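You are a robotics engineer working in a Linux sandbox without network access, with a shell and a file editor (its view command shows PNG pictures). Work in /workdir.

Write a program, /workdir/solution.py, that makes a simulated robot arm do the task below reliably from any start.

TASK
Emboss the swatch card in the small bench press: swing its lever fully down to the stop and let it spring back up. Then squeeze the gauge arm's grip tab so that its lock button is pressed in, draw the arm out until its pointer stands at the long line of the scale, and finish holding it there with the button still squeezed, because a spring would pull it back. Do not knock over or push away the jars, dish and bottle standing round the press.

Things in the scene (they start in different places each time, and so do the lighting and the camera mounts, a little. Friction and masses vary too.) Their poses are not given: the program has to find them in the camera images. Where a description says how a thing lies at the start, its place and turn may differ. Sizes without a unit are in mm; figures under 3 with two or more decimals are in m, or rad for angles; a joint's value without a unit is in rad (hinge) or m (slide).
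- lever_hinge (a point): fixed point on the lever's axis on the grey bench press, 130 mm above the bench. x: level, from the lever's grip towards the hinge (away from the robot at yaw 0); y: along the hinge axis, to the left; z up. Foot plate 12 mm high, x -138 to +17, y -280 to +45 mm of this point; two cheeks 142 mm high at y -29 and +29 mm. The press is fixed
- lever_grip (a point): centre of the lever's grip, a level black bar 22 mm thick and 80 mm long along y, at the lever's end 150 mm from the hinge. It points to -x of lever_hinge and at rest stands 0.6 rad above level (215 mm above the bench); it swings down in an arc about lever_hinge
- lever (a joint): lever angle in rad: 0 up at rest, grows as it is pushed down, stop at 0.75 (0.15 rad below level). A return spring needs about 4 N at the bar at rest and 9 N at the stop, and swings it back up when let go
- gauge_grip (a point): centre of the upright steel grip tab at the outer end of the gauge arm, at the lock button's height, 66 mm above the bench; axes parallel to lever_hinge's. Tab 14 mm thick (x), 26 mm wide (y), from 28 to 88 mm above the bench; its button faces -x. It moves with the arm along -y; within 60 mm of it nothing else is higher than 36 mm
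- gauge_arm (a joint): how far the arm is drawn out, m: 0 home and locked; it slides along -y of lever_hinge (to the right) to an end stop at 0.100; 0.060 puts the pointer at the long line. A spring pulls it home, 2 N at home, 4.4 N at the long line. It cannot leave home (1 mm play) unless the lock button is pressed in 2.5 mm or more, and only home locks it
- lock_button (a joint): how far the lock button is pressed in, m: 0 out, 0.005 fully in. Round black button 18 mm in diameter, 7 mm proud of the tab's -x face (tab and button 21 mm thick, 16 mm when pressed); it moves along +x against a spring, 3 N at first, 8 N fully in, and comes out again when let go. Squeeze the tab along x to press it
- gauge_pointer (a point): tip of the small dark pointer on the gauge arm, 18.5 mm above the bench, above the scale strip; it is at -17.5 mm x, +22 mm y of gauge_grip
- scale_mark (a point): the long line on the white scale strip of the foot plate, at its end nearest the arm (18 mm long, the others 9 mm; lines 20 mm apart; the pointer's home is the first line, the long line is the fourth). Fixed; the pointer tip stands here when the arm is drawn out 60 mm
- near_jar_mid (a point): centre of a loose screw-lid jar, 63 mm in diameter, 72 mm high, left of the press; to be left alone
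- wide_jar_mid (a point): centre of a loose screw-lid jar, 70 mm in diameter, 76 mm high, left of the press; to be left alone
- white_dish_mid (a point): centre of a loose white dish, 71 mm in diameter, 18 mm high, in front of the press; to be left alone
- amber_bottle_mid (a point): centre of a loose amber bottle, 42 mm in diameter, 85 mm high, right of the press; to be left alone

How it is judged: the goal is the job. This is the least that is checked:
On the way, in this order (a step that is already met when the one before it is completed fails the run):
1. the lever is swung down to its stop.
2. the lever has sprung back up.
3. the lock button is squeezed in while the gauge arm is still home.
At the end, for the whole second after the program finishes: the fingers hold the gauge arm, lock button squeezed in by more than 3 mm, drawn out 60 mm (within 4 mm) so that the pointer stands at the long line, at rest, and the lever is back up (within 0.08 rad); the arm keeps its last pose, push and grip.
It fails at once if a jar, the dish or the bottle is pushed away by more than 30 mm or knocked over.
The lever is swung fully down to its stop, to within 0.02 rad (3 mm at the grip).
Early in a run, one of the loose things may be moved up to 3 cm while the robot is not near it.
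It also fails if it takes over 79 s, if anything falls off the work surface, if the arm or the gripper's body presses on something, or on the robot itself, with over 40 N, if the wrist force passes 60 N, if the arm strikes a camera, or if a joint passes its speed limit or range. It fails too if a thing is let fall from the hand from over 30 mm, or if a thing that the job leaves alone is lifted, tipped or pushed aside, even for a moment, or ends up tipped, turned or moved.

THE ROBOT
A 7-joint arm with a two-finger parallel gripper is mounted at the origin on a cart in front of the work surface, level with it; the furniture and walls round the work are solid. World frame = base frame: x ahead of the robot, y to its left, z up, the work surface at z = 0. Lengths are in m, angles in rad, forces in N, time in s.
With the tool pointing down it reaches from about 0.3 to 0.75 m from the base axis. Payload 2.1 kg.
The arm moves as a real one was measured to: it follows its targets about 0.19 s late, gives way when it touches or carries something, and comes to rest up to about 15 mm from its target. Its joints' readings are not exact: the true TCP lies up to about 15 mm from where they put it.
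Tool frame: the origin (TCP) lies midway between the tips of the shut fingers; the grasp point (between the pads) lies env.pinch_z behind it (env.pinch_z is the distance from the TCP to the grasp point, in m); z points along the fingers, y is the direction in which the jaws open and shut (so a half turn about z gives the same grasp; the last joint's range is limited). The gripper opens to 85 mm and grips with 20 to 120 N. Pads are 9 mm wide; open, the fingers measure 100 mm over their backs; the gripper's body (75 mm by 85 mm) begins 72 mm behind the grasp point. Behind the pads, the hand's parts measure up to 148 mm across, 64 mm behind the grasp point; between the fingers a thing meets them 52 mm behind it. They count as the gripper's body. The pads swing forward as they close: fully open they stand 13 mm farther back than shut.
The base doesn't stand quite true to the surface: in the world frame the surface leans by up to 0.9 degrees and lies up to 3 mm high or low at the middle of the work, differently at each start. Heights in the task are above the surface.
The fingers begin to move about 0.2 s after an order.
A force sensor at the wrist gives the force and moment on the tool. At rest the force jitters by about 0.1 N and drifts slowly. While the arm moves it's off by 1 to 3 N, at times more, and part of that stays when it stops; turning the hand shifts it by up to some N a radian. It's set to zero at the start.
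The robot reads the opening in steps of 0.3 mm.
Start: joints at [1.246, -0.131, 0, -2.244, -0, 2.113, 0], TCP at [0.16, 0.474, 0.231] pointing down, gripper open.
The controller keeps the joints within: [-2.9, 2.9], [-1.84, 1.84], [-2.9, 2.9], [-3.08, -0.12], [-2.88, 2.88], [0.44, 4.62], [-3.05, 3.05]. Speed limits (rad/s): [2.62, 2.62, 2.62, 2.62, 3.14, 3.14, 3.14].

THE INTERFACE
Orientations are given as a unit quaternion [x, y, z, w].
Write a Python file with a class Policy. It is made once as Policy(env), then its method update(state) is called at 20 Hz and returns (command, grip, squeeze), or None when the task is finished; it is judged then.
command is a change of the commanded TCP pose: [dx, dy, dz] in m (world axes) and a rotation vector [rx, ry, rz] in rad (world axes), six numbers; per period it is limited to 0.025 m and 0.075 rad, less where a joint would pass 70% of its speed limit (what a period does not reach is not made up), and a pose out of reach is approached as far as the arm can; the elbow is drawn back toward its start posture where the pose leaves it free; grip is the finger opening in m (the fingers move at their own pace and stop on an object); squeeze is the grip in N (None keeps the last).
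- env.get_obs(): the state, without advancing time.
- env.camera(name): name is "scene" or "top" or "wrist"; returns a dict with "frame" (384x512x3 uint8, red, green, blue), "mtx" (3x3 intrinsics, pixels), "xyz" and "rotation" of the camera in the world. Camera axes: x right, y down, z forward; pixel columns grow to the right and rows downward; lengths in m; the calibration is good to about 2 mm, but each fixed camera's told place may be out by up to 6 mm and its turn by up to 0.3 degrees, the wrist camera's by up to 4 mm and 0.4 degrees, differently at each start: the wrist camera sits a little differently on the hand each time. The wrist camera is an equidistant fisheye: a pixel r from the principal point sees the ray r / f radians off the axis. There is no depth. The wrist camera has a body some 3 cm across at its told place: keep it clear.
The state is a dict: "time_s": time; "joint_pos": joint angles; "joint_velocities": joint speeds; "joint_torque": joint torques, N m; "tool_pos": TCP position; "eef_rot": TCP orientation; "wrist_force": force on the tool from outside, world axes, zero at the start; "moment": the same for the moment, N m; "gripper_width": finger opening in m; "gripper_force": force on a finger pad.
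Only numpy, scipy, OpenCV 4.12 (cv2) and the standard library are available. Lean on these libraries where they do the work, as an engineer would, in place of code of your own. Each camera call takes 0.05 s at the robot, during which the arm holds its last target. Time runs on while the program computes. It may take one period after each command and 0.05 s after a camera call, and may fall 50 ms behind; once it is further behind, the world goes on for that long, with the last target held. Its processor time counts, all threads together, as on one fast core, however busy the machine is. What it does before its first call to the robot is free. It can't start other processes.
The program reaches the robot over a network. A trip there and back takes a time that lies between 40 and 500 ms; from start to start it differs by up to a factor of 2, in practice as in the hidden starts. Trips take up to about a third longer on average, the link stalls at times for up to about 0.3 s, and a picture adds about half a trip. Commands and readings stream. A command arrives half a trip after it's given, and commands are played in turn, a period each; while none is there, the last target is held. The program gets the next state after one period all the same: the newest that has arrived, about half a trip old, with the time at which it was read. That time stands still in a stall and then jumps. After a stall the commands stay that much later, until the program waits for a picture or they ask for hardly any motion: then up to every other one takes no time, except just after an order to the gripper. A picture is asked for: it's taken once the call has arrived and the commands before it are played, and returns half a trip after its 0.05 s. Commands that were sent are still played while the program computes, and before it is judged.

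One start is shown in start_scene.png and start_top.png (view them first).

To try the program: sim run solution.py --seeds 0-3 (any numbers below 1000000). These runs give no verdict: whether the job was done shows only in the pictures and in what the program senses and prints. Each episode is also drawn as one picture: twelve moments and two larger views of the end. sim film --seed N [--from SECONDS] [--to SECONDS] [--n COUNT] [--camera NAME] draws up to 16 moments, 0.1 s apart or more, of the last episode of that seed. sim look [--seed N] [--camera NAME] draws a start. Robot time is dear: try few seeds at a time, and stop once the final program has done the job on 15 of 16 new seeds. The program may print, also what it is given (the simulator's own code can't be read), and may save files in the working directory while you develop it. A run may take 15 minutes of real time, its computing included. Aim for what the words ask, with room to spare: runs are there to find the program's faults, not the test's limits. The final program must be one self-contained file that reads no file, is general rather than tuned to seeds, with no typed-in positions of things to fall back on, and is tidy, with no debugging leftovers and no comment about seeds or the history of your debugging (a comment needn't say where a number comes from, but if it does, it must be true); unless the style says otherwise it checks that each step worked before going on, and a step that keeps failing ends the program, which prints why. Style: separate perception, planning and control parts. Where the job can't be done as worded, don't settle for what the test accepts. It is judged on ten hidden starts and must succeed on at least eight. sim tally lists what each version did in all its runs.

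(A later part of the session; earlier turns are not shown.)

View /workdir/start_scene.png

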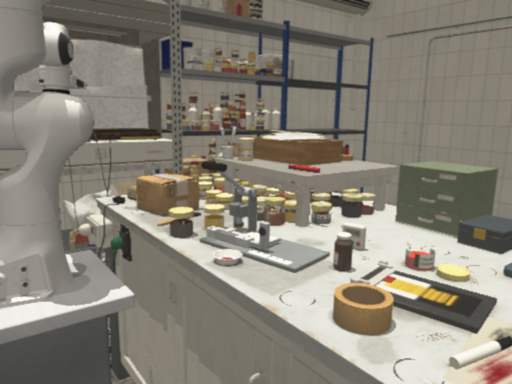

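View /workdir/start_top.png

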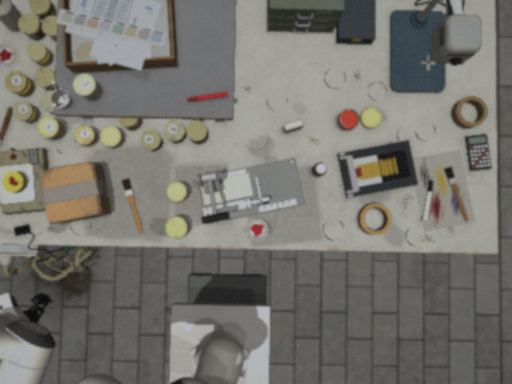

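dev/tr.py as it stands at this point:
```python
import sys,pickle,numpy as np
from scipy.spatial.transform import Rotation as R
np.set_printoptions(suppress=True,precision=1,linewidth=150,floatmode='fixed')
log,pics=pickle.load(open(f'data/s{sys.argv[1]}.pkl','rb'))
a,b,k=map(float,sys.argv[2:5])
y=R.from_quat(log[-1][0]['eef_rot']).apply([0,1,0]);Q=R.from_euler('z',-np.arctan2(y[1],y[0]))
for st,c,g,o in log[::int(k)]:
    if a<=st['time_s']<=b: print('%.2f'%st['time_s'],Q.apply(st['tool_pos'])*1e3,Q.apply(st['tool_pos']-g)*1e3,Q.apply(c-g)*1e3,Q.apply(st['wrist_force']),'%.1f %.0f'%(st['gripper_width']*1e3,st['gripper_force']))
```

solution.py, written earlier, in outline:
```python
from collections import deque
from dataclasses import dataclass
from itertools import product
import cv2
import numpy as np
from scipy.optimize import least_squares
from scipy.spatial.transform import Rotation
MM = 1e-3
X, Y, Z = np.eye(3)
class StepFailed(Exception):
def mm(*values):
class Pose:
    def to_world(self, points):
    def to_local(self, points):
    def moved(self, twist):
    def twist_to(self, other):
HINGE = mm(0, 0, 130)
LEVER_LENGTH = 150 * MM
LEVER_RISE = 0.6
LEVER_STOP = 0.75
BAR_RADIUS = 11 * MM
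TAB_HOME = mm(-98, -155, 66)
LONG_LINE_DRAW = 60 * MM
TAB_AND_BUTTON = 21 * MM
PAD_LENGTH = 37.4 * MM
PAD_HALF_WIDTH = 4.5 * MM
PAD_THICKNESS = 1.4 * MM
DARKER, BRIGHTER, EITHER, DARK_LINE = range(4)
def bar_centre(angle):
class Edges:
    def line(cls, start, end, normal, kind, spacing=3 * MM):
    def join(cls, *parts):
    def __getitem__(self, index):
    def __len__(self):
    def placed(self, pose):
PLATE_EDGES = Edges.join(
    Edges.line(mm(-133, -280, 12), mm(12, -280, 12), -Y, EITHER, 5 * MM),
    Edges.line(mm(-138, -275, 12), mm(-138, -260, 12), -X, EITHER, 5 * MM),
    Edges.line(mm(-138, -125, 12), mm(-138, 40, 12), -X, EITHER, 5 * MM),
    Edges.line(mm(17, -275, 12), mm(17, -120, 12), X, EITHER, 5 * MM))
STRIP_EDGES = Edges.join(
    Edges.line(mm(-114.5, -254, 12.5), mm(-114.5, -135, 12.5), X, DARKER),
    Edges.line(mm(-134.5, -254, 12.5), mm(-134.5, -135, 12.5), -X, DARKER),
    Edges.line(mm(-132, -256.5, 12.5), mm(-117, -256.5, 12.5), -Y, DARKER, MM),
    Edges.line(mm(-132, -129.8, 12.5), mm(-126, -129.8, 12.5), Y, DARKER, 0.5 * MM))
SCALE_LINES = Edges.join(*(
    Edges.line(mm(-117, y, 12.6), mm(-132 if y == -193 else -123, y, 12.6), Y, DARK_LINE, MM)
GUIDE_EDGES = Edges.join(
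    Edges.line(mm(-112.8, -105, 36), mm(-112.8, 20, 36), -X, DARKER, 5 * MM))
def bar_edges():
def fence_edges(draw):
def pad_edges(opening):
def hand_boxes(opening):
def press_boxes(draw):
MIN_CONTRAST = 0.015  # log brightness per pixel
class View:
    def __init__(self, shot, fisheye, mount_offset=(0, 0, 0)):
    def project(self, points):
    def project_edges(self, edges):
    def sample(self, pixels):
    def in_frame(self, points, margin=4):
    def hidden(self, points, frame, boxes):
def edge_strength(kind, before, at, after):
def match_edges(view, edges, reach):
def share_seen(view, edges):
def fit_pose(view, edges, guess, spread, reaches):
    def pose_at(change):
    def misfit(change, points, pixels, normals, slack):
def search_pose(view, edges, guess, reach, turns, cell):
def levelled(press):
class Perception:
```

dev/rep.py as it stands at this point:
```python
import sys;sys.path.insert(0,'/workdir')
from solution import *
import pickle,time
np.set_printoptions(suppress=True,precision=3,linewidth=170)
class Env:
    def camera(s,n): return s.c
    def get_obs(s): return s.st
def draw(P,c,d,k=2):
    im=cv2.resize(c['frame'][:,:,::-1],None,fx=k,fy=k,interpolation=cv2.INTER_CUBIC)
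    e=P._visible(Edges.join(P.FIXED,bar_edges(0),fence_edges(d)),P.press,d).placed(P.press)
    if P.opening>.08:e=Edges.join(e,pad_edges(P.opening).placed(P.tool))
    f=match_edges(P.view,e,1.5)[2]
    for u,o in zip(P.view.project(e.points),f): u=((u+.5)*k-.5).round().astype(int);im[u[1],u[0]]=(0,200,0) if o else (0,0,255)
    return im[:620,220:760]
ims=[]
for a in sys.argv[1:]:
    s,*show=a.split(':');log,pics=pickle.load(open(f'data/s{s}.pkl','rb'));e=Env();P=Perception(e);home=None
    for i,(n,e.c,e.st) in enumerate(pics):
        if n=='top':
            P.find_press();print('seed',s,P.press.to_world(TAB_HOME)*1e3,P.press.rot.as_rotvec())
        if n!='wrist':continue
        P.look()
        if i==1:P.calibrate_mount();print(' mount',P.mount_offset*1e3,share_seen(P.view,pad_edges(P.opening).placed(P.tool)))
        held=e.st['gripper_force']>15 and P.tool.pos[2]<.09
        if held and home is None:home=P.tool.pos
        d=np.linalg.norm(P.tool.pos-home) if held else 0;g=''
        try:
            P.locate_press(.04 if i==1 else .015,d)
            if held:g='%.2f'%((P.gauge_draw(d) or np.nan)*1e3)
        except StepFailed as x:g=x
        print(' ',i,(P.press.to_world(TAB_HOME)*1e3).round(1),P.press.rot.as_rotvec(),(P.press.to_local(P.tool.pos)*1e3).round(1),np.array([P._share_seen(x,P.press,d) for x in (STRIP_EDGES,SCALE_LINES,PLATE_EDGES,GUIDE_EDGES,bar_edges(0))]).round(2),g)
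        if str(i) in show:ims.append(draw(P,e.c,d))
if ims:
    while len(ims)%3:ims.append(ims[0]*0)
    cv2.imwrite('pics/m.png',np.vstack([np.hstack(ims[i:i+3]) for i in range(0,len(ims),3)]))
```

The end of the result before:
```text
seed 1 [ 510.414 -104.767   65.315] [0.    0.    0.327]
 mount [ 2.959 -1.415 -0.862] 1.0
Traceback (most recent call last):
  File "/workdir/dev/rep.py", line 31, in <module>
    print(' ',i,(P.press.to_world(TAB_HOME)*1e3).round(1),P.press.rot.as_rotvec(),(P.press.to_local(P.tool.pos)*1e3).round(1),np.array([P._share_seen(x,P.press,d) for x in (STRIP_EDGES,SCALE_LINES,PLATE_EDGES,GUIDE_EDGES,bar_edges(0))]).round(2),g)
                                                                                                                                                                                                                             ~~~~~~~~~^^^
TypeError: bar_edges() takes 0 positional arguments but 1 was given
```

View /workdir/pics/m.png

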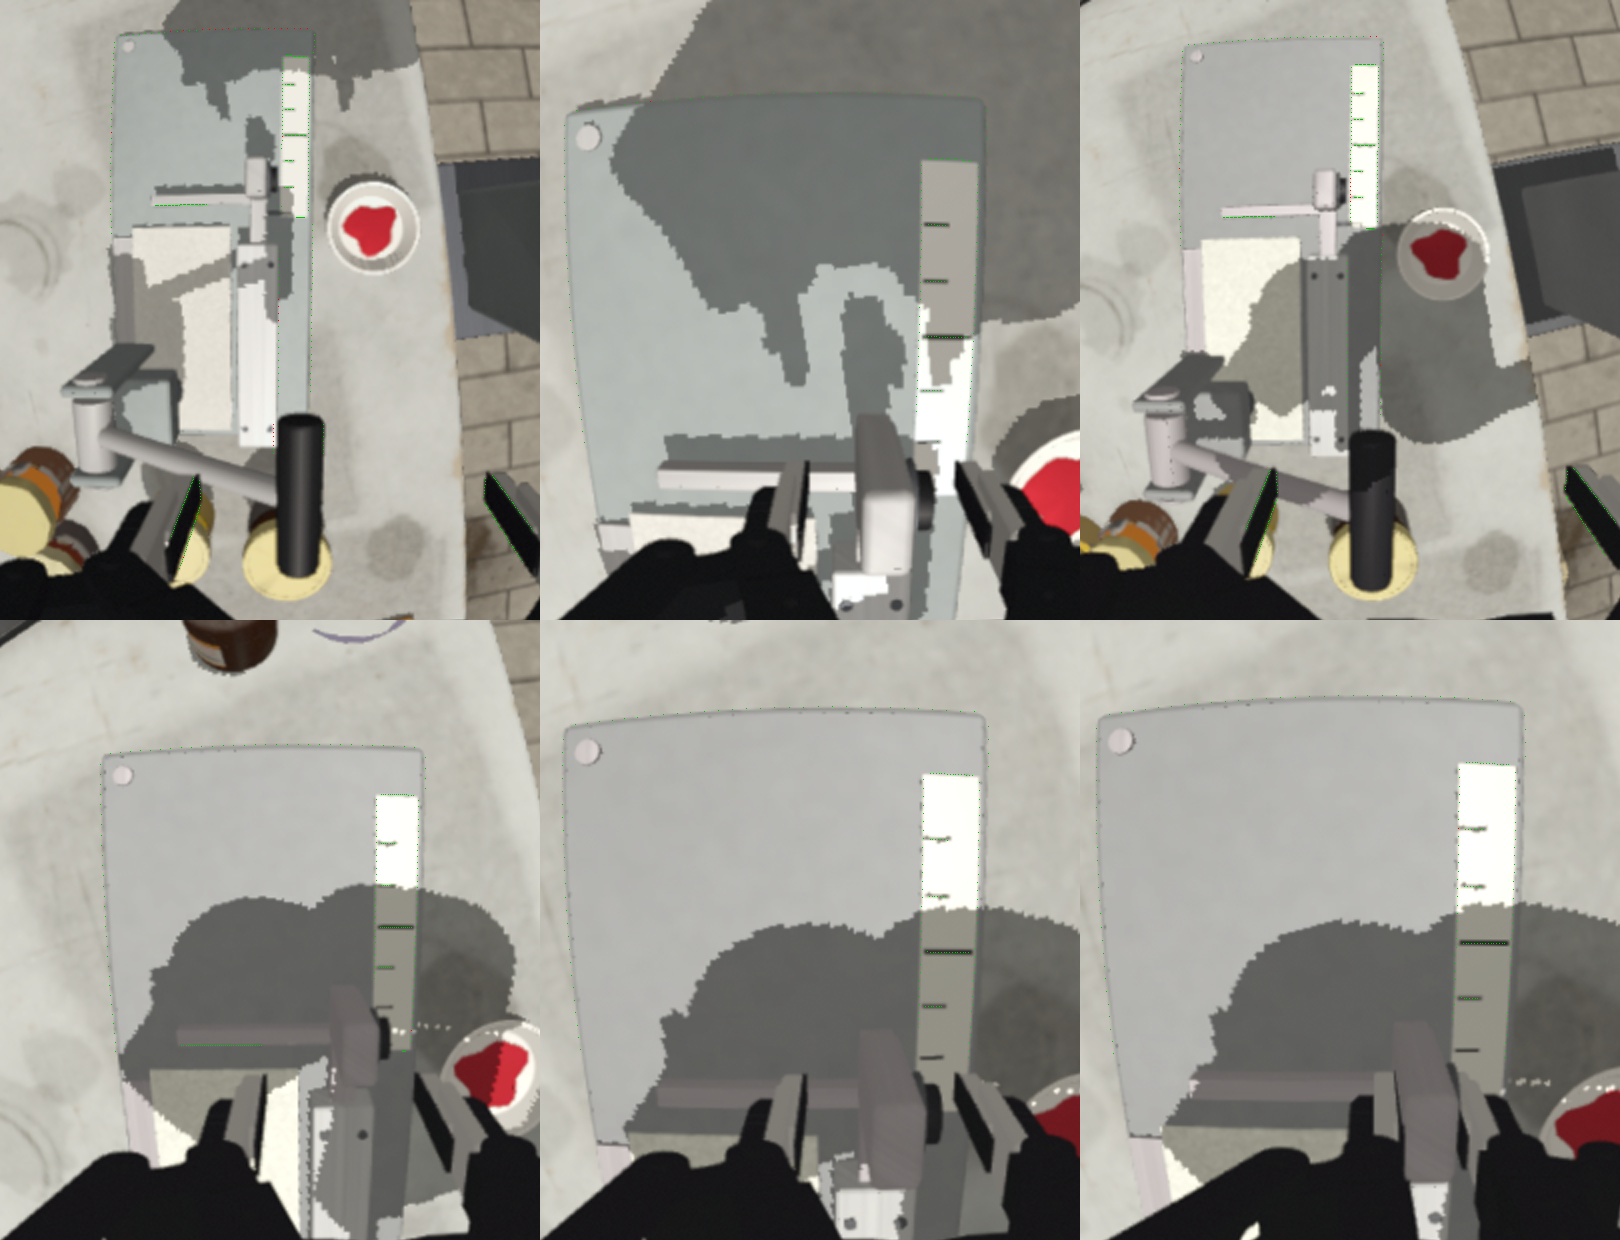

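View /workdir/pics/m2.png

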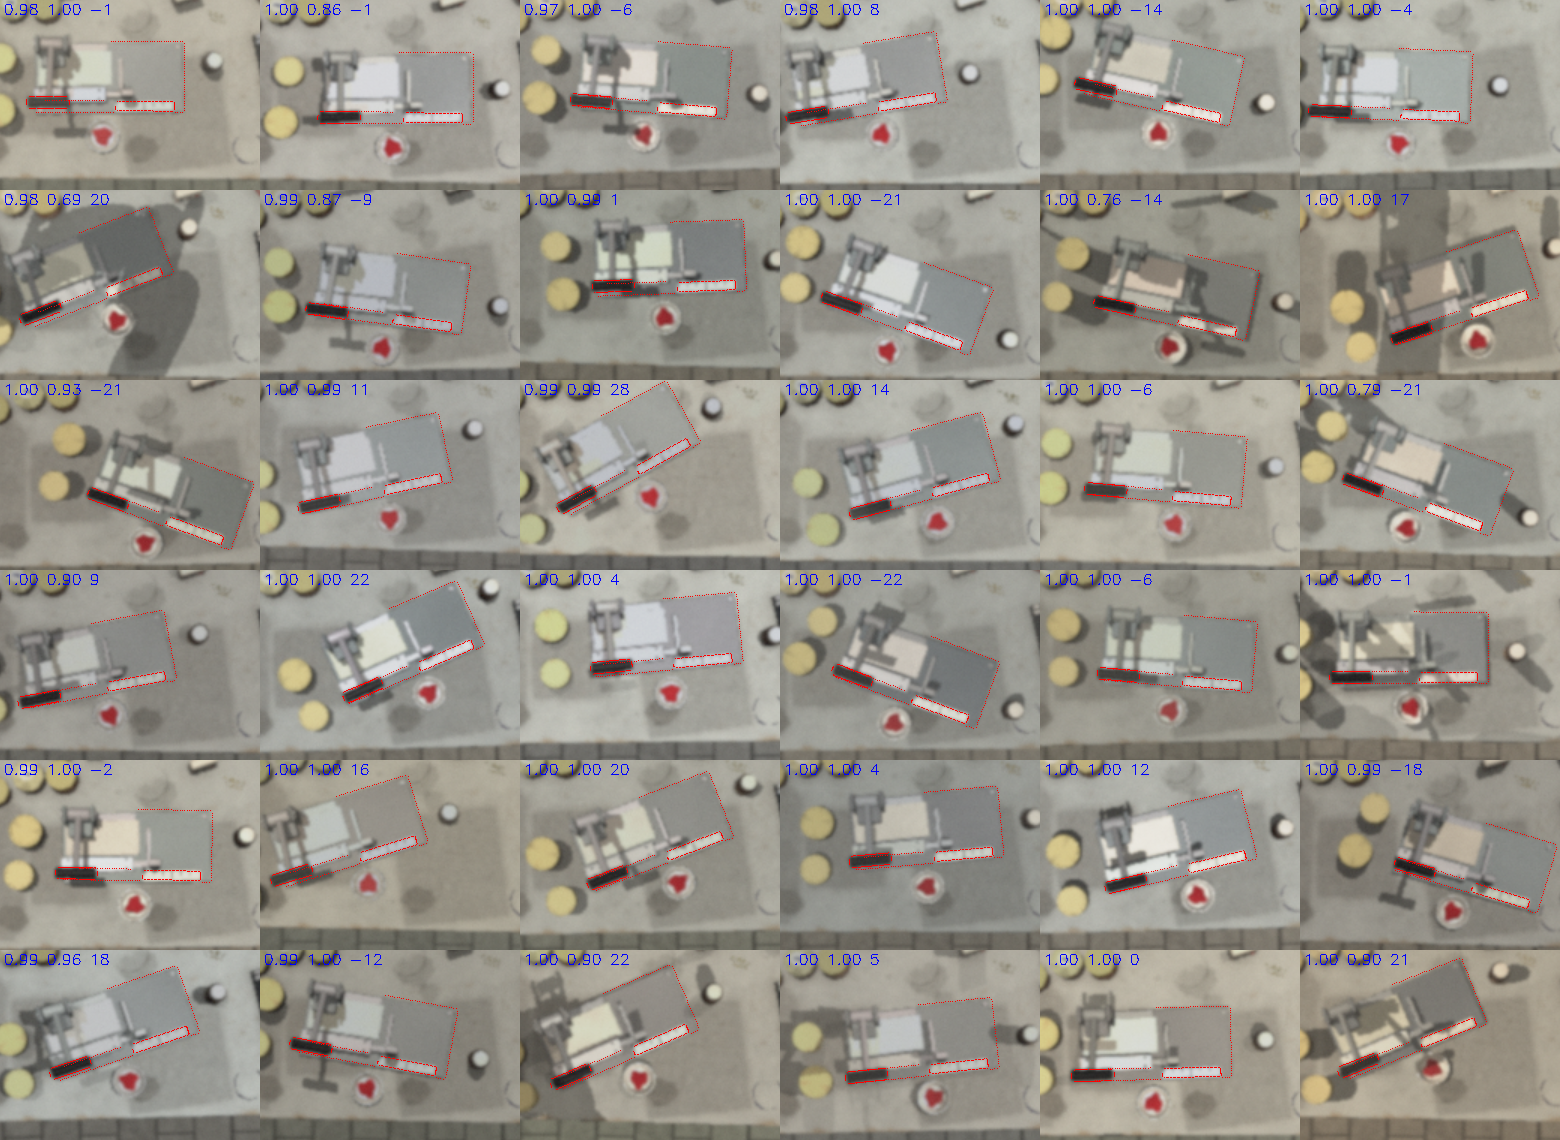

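```bash
cd /workdir; sed -i 's/bar_edges(0)/bar_edges()/g' dev/rep.py; python3 dev/rep.py 1 2:1 3:1:9 4:2:9 5:2 | grep -v '^  7 '; python3 dev/tr.py 4 11 22 5
```

View /workdir/pics/m.png

```text
seed 1 [ 510.414 -104.767   65.315] [0.    0.    0.327]
 mount [ 2.959 -1.415 -0.862] 1.0
  1 [ 527.4 -127.    72.6] [-0.028 -0.006  0.345] [-137.4  -44.6  295.8] [0.95 1.   1.   1.   0.98] 
  2 [ 527.5 -124.9   73.8] [-0.022 -0.006  0.348] [-120.2  -30.3  243.7] [1. 1. 1. 1. 1.] 
  3 [ 525.8 -128.2   72.2] [-0.035 -0.004  0.344] [-129.8  -65.   301.5] [0.95 1.   1.   1.   0.99] 
  4 [ 521.9 -121.9   69.8] [-0.036  0.006  0.352] [-100.6 -161.7  125.6] [1.   1.   0.99 0.87 0.  ] 
  5 [ 522.1 -118.7   70.2] [-0.029  0.012  0.354] [ -99.1 -156.2   50.8] [1. 1. 1. 1. 0.] 
  6 [ 522.5 -121.4   70.2] [-0.034  0.008  0.353] [ -98.5 -151.7  116.4] [1.   1.   1.   0.94 0.  ] 
  8 [ 522.3 -121.4   69.8] [-0.033  0.003  0.353] [ -98.7 -153.   116.9] [1. 1. 1. 1. 0.] 
  9 [ 522.  -118.9   69.9] [-0.028  0.007  0.355] [-101.2 -151.5   54.4] [0.99 1.   1.   1.   0.  ] 
  10 [ 522.4 -121.2   70.1] [-0.032  0.007  0.354] [ -96.6 -159.1  115.5] [1. 1. 1. 1. 0.] 
seed 2 [ 477.782 -127.538   65.586] [-0.    -0.    -0.142]
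 mount [-0.346 -2.951 -1.601] 1.0
  1 [ 482.7 -146.6   69.5] [-0.028 -0.031 -0.161] [-132.5  -53.1  300.5] [0.99 1.   0.84 0.87 0.98] 
  2 [ 482.6 -144.4   70. ] [-0.028 -0.032 -0.157] [-116.1  -31.9  249.7] [1.   1.   1.   0.88 1.  ] 
  3 [ 481.2 -147.3   68.8] [-0.046 -0.029 -0.162] [-121.   -70.8  309.5] [0.98 1.   0.9  0.88 1.  ] 
  4 [ 478.5 -140.8   68.5] [-0.025 -0.003 -0.145] [ -99.8 -163.1  126.5] [0.96 1.   0.93 0.65 0.  ] 
  5 [ 479.2 -137.9   68.4] [-0.011  0.002 -0.141] [-100.  -157.2   51.1] [1.   1.   0.99 1.   0.  ] 
  6 [ 479.3 -141.2   69.3] [-0.014  0.003 -0.143] [ -96.2 -152.4  117.4] [1.   1.   0.99 0.65 0.  ] 
  8 [ 479.1 -140.9   69. ] [-0.014 -0.001 -0.143] [-100.8 -153.6  116. ] [0.97 1.   0.98 0.62 0.  ] 
  9 [ 479.  -138.3   68.1] [-0.011 -0.002 -0.141] [-103.5 -155.    55.3] [1.   1.   0.99 0.8  0.  ] 
  10 [ 478.9 -141.    68.8] [-0.012 -0.004 -0.144] [ -94.6 -154.1  115.5] [1.   1.   0.99 0.62 0.  ] 
seed 3 [ 459.246 -157.787   64.634] [-0.   -0.   -0.24]
 mount [ 0.111 -0.285  1.024] 1.0
  1 [ 471.8 -168.    67.9] [-0.027 -0.043 -0.246] [-134.8  -62.6  300.9] [0.99 1.   0.97 1.   0.99] 
  2 [ 472.2 -165.3   69.1] [-0.017 -0.045 -0.241] [-117.6  -23.3  240.9] [1. 1. 1. 1. 1.] 
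  3 [ 471.2 -168.2   68.5] [-0.03  -0.04  -0.245] [-125.7  -60.3  301.4] [1.   1.   0.93 1.   0.99] 
  4 [ 466.4 -160.9   65.8] [-0.026 -0.036 -0.236] [ -96.5 -158.3  123.5] [0.99 1.   1.   0.86 0.  ] 
  5 [ 466.7 -158.4   65.9] [-0.013 -0.026 -0.233] [ -99.4 -157.6   50.9] [0.99 1.   1.   1.   0.  ] 
  6 [ 466.7 -158.7   66.3] [-0.01  -0.025 -0.232] [ -99.4 -155.1   50.4] [0.99 1.   1.   1.   0.  ] 0.20
  8 [ 466.8 -160.8   67.8] [-0.009  0.01  -0.234] [-101.2 -214.    47.9] [0.88 1.   0.98 0.   0.  ] 59.50
  9 [ 467.2 -160.9   68.2] [-0.009  0.017 -0.233] [-101.6 -213.9   47.4] [0.9  1.   0.98 0.   0.  ] 59.50
seed 4 [ 494.289 -119.207   65.661] [0.    0.    0.349]
 mount [ 0.131  1.839 -3.91 ] 1.0
  1 [ 512.8 -136.    76.2] [-0.032 -0.01   0.376] [-138.5  -49.   293.2] [0.94 1.   0.88 1.   1.  ] 
  2 [ 513.1 -133.1   78.1] [-0.03 -0.01  0.38] [-121.3  -28.7  240.1] [0.99 1.   0.98 1.   1.  ] 
  3 [ 511.5 -136.7   77. ] [-0.041 -0.008  0.376] [-129.5  -60.5  300.1] [0.99 1.   0.87 1.   1.  ] 
  4 [ 507.9 -130.2   74.2] [-0.042  0.005  0.386] [-100.4 -157.8  123.3] [0.99 1.   1.   1.   0.  ] 
  5 [ 508.  -127.4   74. ] [-0.033  0.009  0.388] [ -99.  -155.5   51.3] [1. 1. 1. 0. 0.] 
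  6 [ 508.1 -127.6   74. ] [-0.031  0.01   0.39 ] [ -99.8 -154.    50.1] [1. 1. 1. 0. 0.] 0.90
  8 [ 508.5 -129.1   75.1] [-0.038  0.042  0.388] [-101.5 -212.4   47.6] [0.67 1.   1.   0.   0.  ] 59.10
  9 [ 508.9 -129.3   75.6] [-0.037  0.047  0.389] [-101.8 -213.2   47.2] [0.66 1.   1.   0.   0.  ] 60.09
  10 [ 508.8 -129.5   75.6] [-0.035  0.046  0.389] [-101.7 -213.3   47.3] [0.66 1.   1.   0.   0.  ] 60.28
seed 5 [ 460.582 -156.491   66.008] [-0.    -0.    -0.152]
 mount [-0.717  2.903 -1.162] 1.0
  1 [ 472.2 -172.5   68.9] [-0.024 -0.022 -0.143] [-137.7  -55.6  300.4] [1. 1. 1. 1. 1.] 
  2 [ 472.6 -169.5   71. ] [-0.014 -0.023 -0.138] [-118.4  -24.5  238.7] [1. 1. 1. 1. 1.] 
  3 [ 471.  -172.8   69.9] [-0.028 -0.019 -0.141] [-122.7  -62.4  300.8] [1. 1. 1. 1. 1.] 
  4 [ 467.9 -165.7   67.3] [-0.019 -0.009 -0.133] [ -97.  -158.7  123.6] [1. 1. 1. 1. 0.] 
  5 [ 468.1 -162.8   66.9] [-0.01  -0.006 -0.131] [ -99.  -157.2   51.3] [1. 1. 1. 0. 0.] 
  6 [ 468.2 -162.9   67.2] [-0.008 -0.005 -0.129] [ -99.3 -155.6   50.7] [1. 1. 1. 0. 0.] 0.40
  8 [ 468.1 -164.7   68.2] [-0.01   0.024 -0.13 ] [-100.6 -214.1   48.5] [0.76 1.   1.   0.   0.  ] 59.28
  9 [ 468.7 -164.7   68.5] [-0.011  0.032 -0.131] [-101.  -214.3   48. ] [0.91 1.   1.   0.   0.  ] 59.59
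11.02 [ 401.3 -179.5  238.0] [ 1.8 -0.9 -2.2] [ 3.6  1.2 -0.1] [ 0.6 -0.1 -0.1] 15.9 0
11.26 [ 401.4 -179.5  238.1] [ 1.8 -0.9 -2.1] [2.3 1.9 1.5] [ 0.3 -0.1  0.3] 15.9 0
11.52 [ 401.4 -179.4  238.3] [ 1.9 -0.8 -1.9] [2.3 1.9 1.5] [ 0.6  0.1 -0.2] 15.9 0
11.77 [ 401.3 -179.4  238.9] [ 1.8 -0.7 -1.2] [2.3 1.9 1.5] [ 0.5 -0.2 -0.0] 15.9 0
12.03 [ 401.2 -179.3  238.9] [ 1.7 -0.6 -1.2] [1.0 2.3 2.4] [ 0.6 -0.2 -0.3] 15.9 0
12.28 [ 401.1 -179.2  239.0] [ 1.5 -0.5 -1.2] [0.6 2.5 2.7] [ 1.0 -0.2 -0.1] 15.9 0
12.53 [ 400.2 -178.7  239.8] [ 0.6 -0.1 -0.3] [0.6 2.5 2.7] [ 0.9 -0.2  0.0] 15.9 0
12.75 [ 399.7 -178.5  240.3] [0.2 0.1 0.1] [0.6 2.5 2.7] [0.5 0.0 0.3] 15.9 0
13.03 [ 399.6 -178.4  240.2] [0.1 0.3 2.9] [0.6 2.5 2.7] [ 0.5 -0.1  0.3] 15.9 0
13.28 [ 399.5 -178.4  239.9] [-0.1  0.6  8.9] [0.6 2.5 2.7] [0.7 0.0 0.2] 15.9 0
13.53 [ 398.8 -178.1  236.0] [-0.4  0.8  6.5] [0.6 2.5 2.7] [ 0.3 -0.2  0.2] 15.9 0
13.77 [ 398.2 -177.9  232.7] [1.3 1.1 6.6] [0.6 2.5 2.7] [0.3 0.1 0.6] 15.9 0
14.01 [ 398.4 -178.0  232.3] [ 5.4  1.2 12.7] [0.6 2.5 2.7] [0.6 0.5 2.8] 15.9 1
14.27 [ 398.7 -178.2  230.9] [10.6  1.3 20.8] [0.6 2.5 2.7] [0.7 1.1 4.8] 15.9 2
14.53 [ 394.8 -178.2  224.9] [11.7  1.6 26.7] [0.6 2.5 2.7] [0.2 0.8 5.9] 15.9 2
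14.77 [ 389.5 -178.1  215.2] [10.7  2.1 30.7] [0.6 2.5 2.7] [-0.3  0.4  5.8] 15.9 2
15.02 [ 384.1 -178.0  203.4] [ 8.4  2.6 33.2] [0.6 2.5 2.7] [-1.0  0.5  6.1] 15.9 3
15.28 [ 379.6 -177.8  191.2] [ 5.5  3.3 34.9] [0.6 2.5 2.7] [-0.5  0.2  6.6] 15.9 2
15.53 [ 376.5 -177.6  179.3] [ 2.7  3.8 35.5] [0.6 2.5 2.7] [-0.9  0.5  6.9] 15.9 2
15.78 [ 374.3 -177.5  166.1] [ 0.1  4.2 32.5] [0.6 2.5 2.7] [-1.5  1.1  8.0] 15.9 3
15.98 [ 373.4 -177.5  156.2] [-1.5  4.4 29.5] [0.6 2.5 2.7] [-2.0  1.4  7.3] 15.9 3
16.27 [ 373.3 -177.5  145.9] [-2.2  4.5 22.6] [0.6 2.5 2.7] [-2.6  1.4  7.5] 15.9 4
16.52 [ 373.4 -177.6  140.7] [-2.1  4.5 18.9] [0.6 2.5 2.7] [-2.3  1.7  8.4] 15.9 4
16.77 [ 373.6 -177.6  137.6] [-1.9  4.4 18.8] [0.6 2.5 2.7] [-1.6  1.7  8.1] 15.9 4
17.02 [ 373.8 -177.6  135.5] [-1.7  4.4 19.7] [0.6 2.5 2.7] [-2.3  2.0  8.3] 15.9 4
17.27 [ 374.0 -177.6  132.7] [-1.5  4.4 19.9] [0.6 2.5 2.7] [-2.5  1.6  8.6] 15.9 4
17.52 [ 374.3 -177.6  129.9] [-1.2  4.4 20.1] [0.6 2.5 2.7] [-1.5  2.2  8.3] 15.9 3
17.77 [ 374.7 -177.6  127.0] [-0.8  4.4 20.2] [0.6 2.5 2.7] [-1.2  1.9  8.7] 15.9 4
18.00 [ 375.0 -177.6  124.5] [-0.5  4.4 20.7] [0.6 2.5 2.7] [-1.6  2.3  8.6] 15.9 4
18.26 [ 375.2 -177.6  123.5] [-0.3  4.4 22.7] [0.6 2.5 2.7] [-2.8  2.5 12.3] 15.9 5
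18.52 [ 375.2 -177.6  123.3] [-0.2  4.4 25.5] [0.6 2.5 2.7] [-4.1  2.9 14.9] 15.9 6
18.75 [ 375.3 -177.6  123.1] [-0.2  4.4 28.3] [0.6 2.5 2.7] [-5.1  3.3 17.3] 15.9 8
19.02 [ 375.4 -177.6  122.9] [-0.1  4.4 29.3] [0.6 2.5 2.7] [-6.1  3.9 19.9] 15.9 9
19.27 [ 375.4 -177.6  122.8] [-0.0  4.4 29.2] [0.6 2.5 2.7] [-6.4  4.4 21.5] 15.9 10
19.52 [ 375.5 -177.6  122.8] [-0.0  4.4 29.2] [0.6 2.5 2.7] [-6.4  4.4 21.6] 15.9 10
19.77 [ 375.4 -177.6  122.8] [-0.0  4.4 22.6] [0.6 2.5 2.7] [-6.6  4.4 21.6] 15.9 10
20.02 [ 375.5 -177.7  122.8] [-0.0  4.4  8.8] [0.6 2.5 2.7] [-6.4  4.5 21.4] 15.9 10
20.27 [ 375.5 -177.7  123.4] [0.1 4.3 0.7] [0.6 2.5 2.7] [-5.4  4.0 13.6] 15.9 7
20.51 [ 375.3 -177.6  124.1] [ 0.4  4.2 -3.1] [0.6 2.5 2.7] [-2.5  2.7  7.9] 15.9 5
20.77 [ 374.9 -177.7  127.6] [  1.2   3.7 -15.8] [0.6 2.5 2.7] [-2.3  2.3  7.5] 15.9 5
21.02 [ 374.3 -177.9  134.8] [ -1.0   2.8 -33.2] [0.6 2.5 2.7] [-2.7  2.6  6.7] 15.9 3
21.25 [ 373.9 -178.6  151.3] [ -7.9   1.3 -43.2] [0.6 2.5 2.7] [-1.9  1.8  6.7] 15.9 3
21.52 [ 377.2 -179.9  179.9] [-13.9  -0.6 -36.2] [0.6 2.5 2.7] [-2.5  0.8  7.0] 15.9 3
21.77 [ 385.8 -180.8  207.4] [-12.4  -1.8 -20.7] [0.6 2.5 2.7] [-1.1  0.2  5.8] 15.9 2
```

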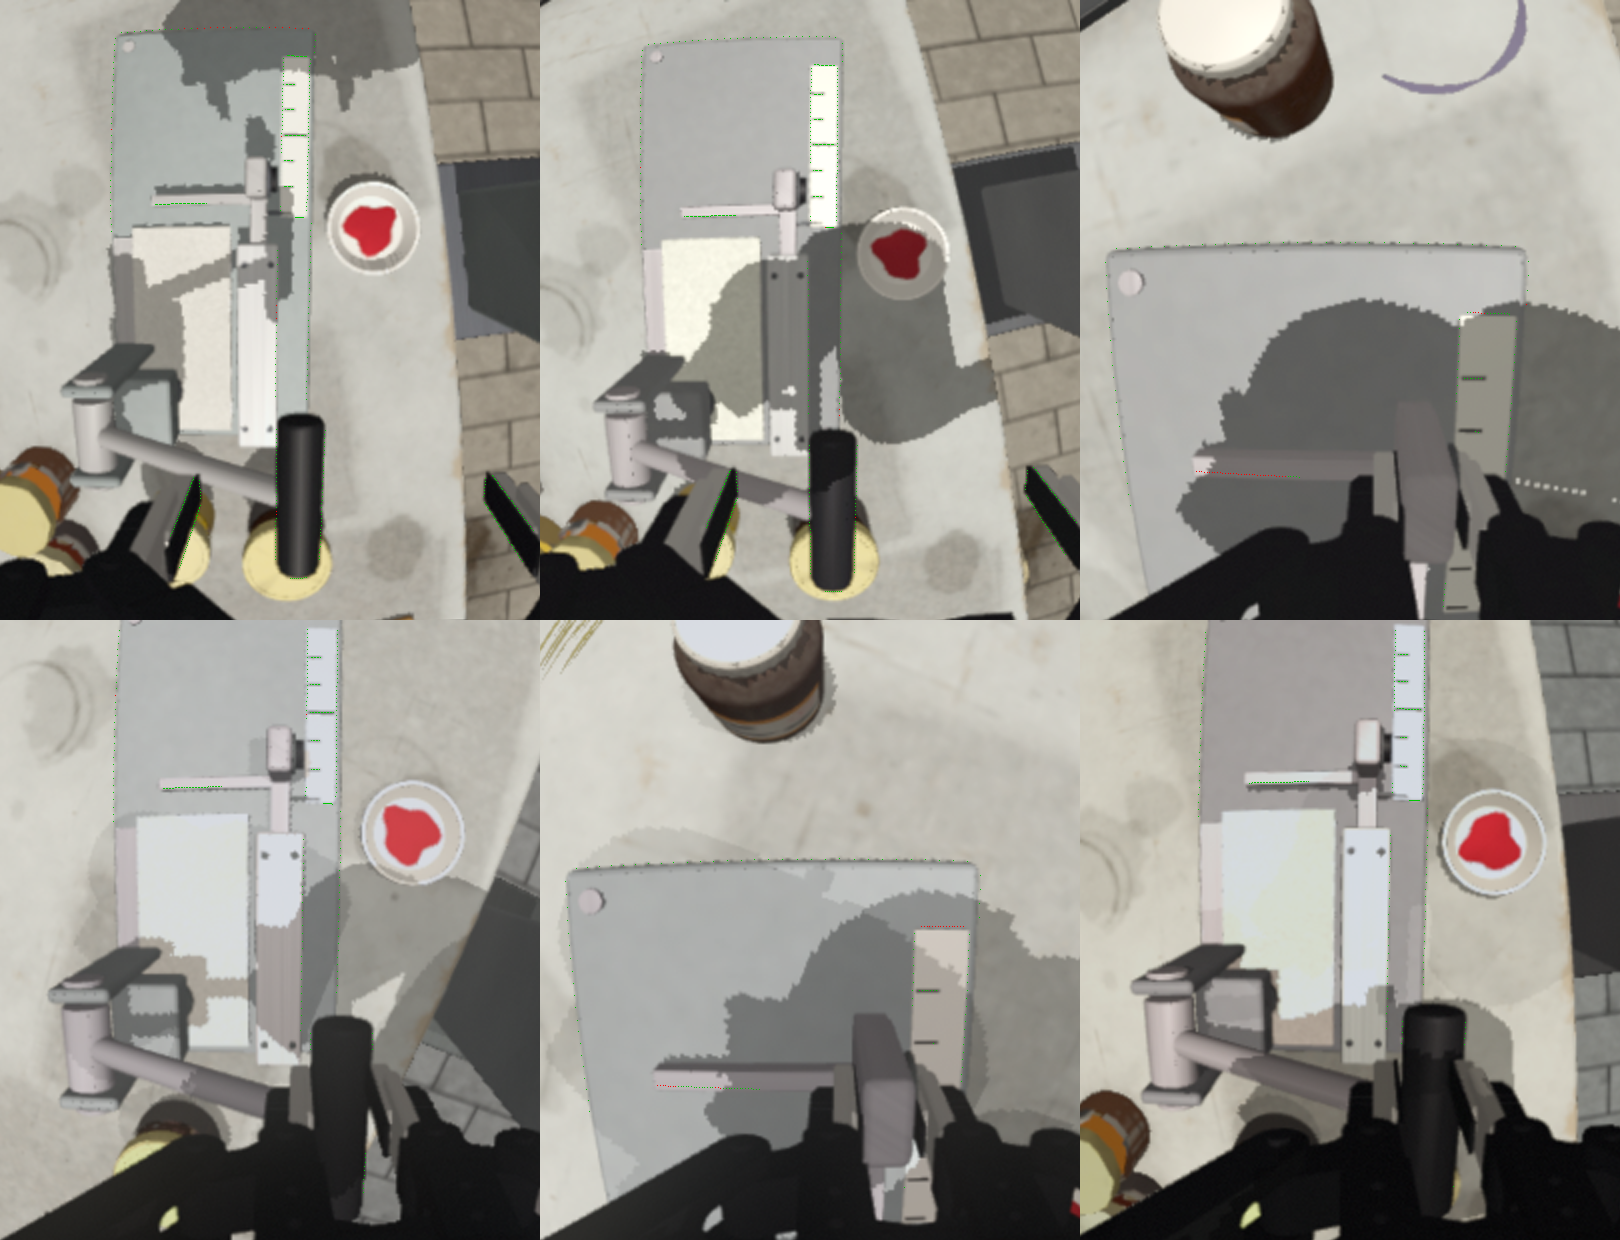

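```bash
cd /workdir; cat > dev/ba2.py <<'E'
import sys;sys.path.insert(0,'/workdir')
from solution import *
import pickle
np.set_printoptions(suppress=True,precision=3,linewidth=170)
class Env:
    def camera(s,n): return s.c
    def get_obs(s): return s.st
V=[];keys={};seeds=[1,2,3,4,5]
for si,s in enumerate(seeds):
    log,pics=pickle.load(open(f'data/s{s}.pkl','rb'));e=Env();P=Perception(e);home=None
    for i,(n,e.c,e.st) in enumerate(pics):
        if n=='top':P.find_press()
        if n!='wrist':continue
        P.look()
        if i==1:P.calibrate_mount()
        held=e.st['gripper_force']>15 and P.tool.pos[2]<.09
        if held and home is None:home=P.tool.pos
        d=np.linalg.norm(P.tool.pos-home) if held else 0
        P.locate_press(.04 if i==1 else .015,d)
        if i in (4,5,6,7,8):
            E=P._visible(P.FIXED,P.press,d);px,nr,f=match_edges(P.view,E.placed(P.press),3);E=E[f]
            k=np.array([keys.setdefault((int(kd),int(abs(nn[1])),round(float(p@abs(nn))*1e3,1)),len(keys)) for p,nn,kd in zip(E.points,E.normals,E.kinds)])
            V.append((si,P.view,P.press,E,px[f],nr[f],k))
nk=len(keys);fix=np.array([k[0]==DARK_LINE or (k[0]==EITHER and k[1]==0) for k in keys])
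def res(v):
    off=v[:nk]*~fix;r=[];rot=[[] for s in seeds]
    for j,(si,view,pose,E,px,nr,k) in enumerate(V):
        p=pose.moved(v[nk+6*j:nk+6*j+6]*1e-3);rot[si].append(p.rot.as_rotvec())
        r.append(((view.project(p.to_world(E.points+abs(E.normals)*off[k,None]*1e-3))-px)*nr).sum(1))
    res.rot=rot;res.r=list(r)
    return np.concatenate(r+[((np.array(x)-np.mean(x,0))/.002).ravel()*.3 for x in rot]*10)
s=least_squares(res,np.zeros(nk+6*len(V)),loss='soft_l1',f_scale=.3,max_nfev=30);res(s.x)
r=np.concatenate(res.r);kk=np.concatenate([v[-1] for v in V])
for k,i in keys.items():print(k,s.x[i].round(2),np.median(r[kk==i]).round(2),np.median(abs(r[kk==i])).round(2),(kk==i).sum())
print([np.mean(x,0) for x in res.rot])
E
python3 dev/ba2.py
```

```text
(2, 1, -280.0) -0.12 -0.02 0.21 750
(2, 0, -138.0) 29.44 0.01 0.17 305
(2, 0, 17.0) -3.73 0.0 0.12 736
(0, 0, -114.5) -0.04 -0.02 0.13 659
(0, 0, -134.5) -0.4 0.0 0.11 868
(0, 1, -256.5) 0.78 -0.0 0.15 397
(0, 1, -129.8) -0.72 -0.01 0.08 106
(0, 0, -112.8) -0.54 0.01 0.25 141
(3, 1, -233.0) 4.27 0.02 0.13 175
(3, 1, -213.0) -12.5 0.04 0.13 156
(3, 1, -193.0) -6.66 0.0 0.1 316
(3, 1, -173.0) -9.83 -0.11 0.12 133
(3, 1, -153.0) 6.35 0.0 0.04 7
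[array([-0.029,  0.021,  0.354]), array([-0.009,  0.009, -0.142]), array([-0.011, -0.014, -0.234]), array([-0.033,  0.019,  0.387]), array([-0.008,  0.008, -0.131])]
```

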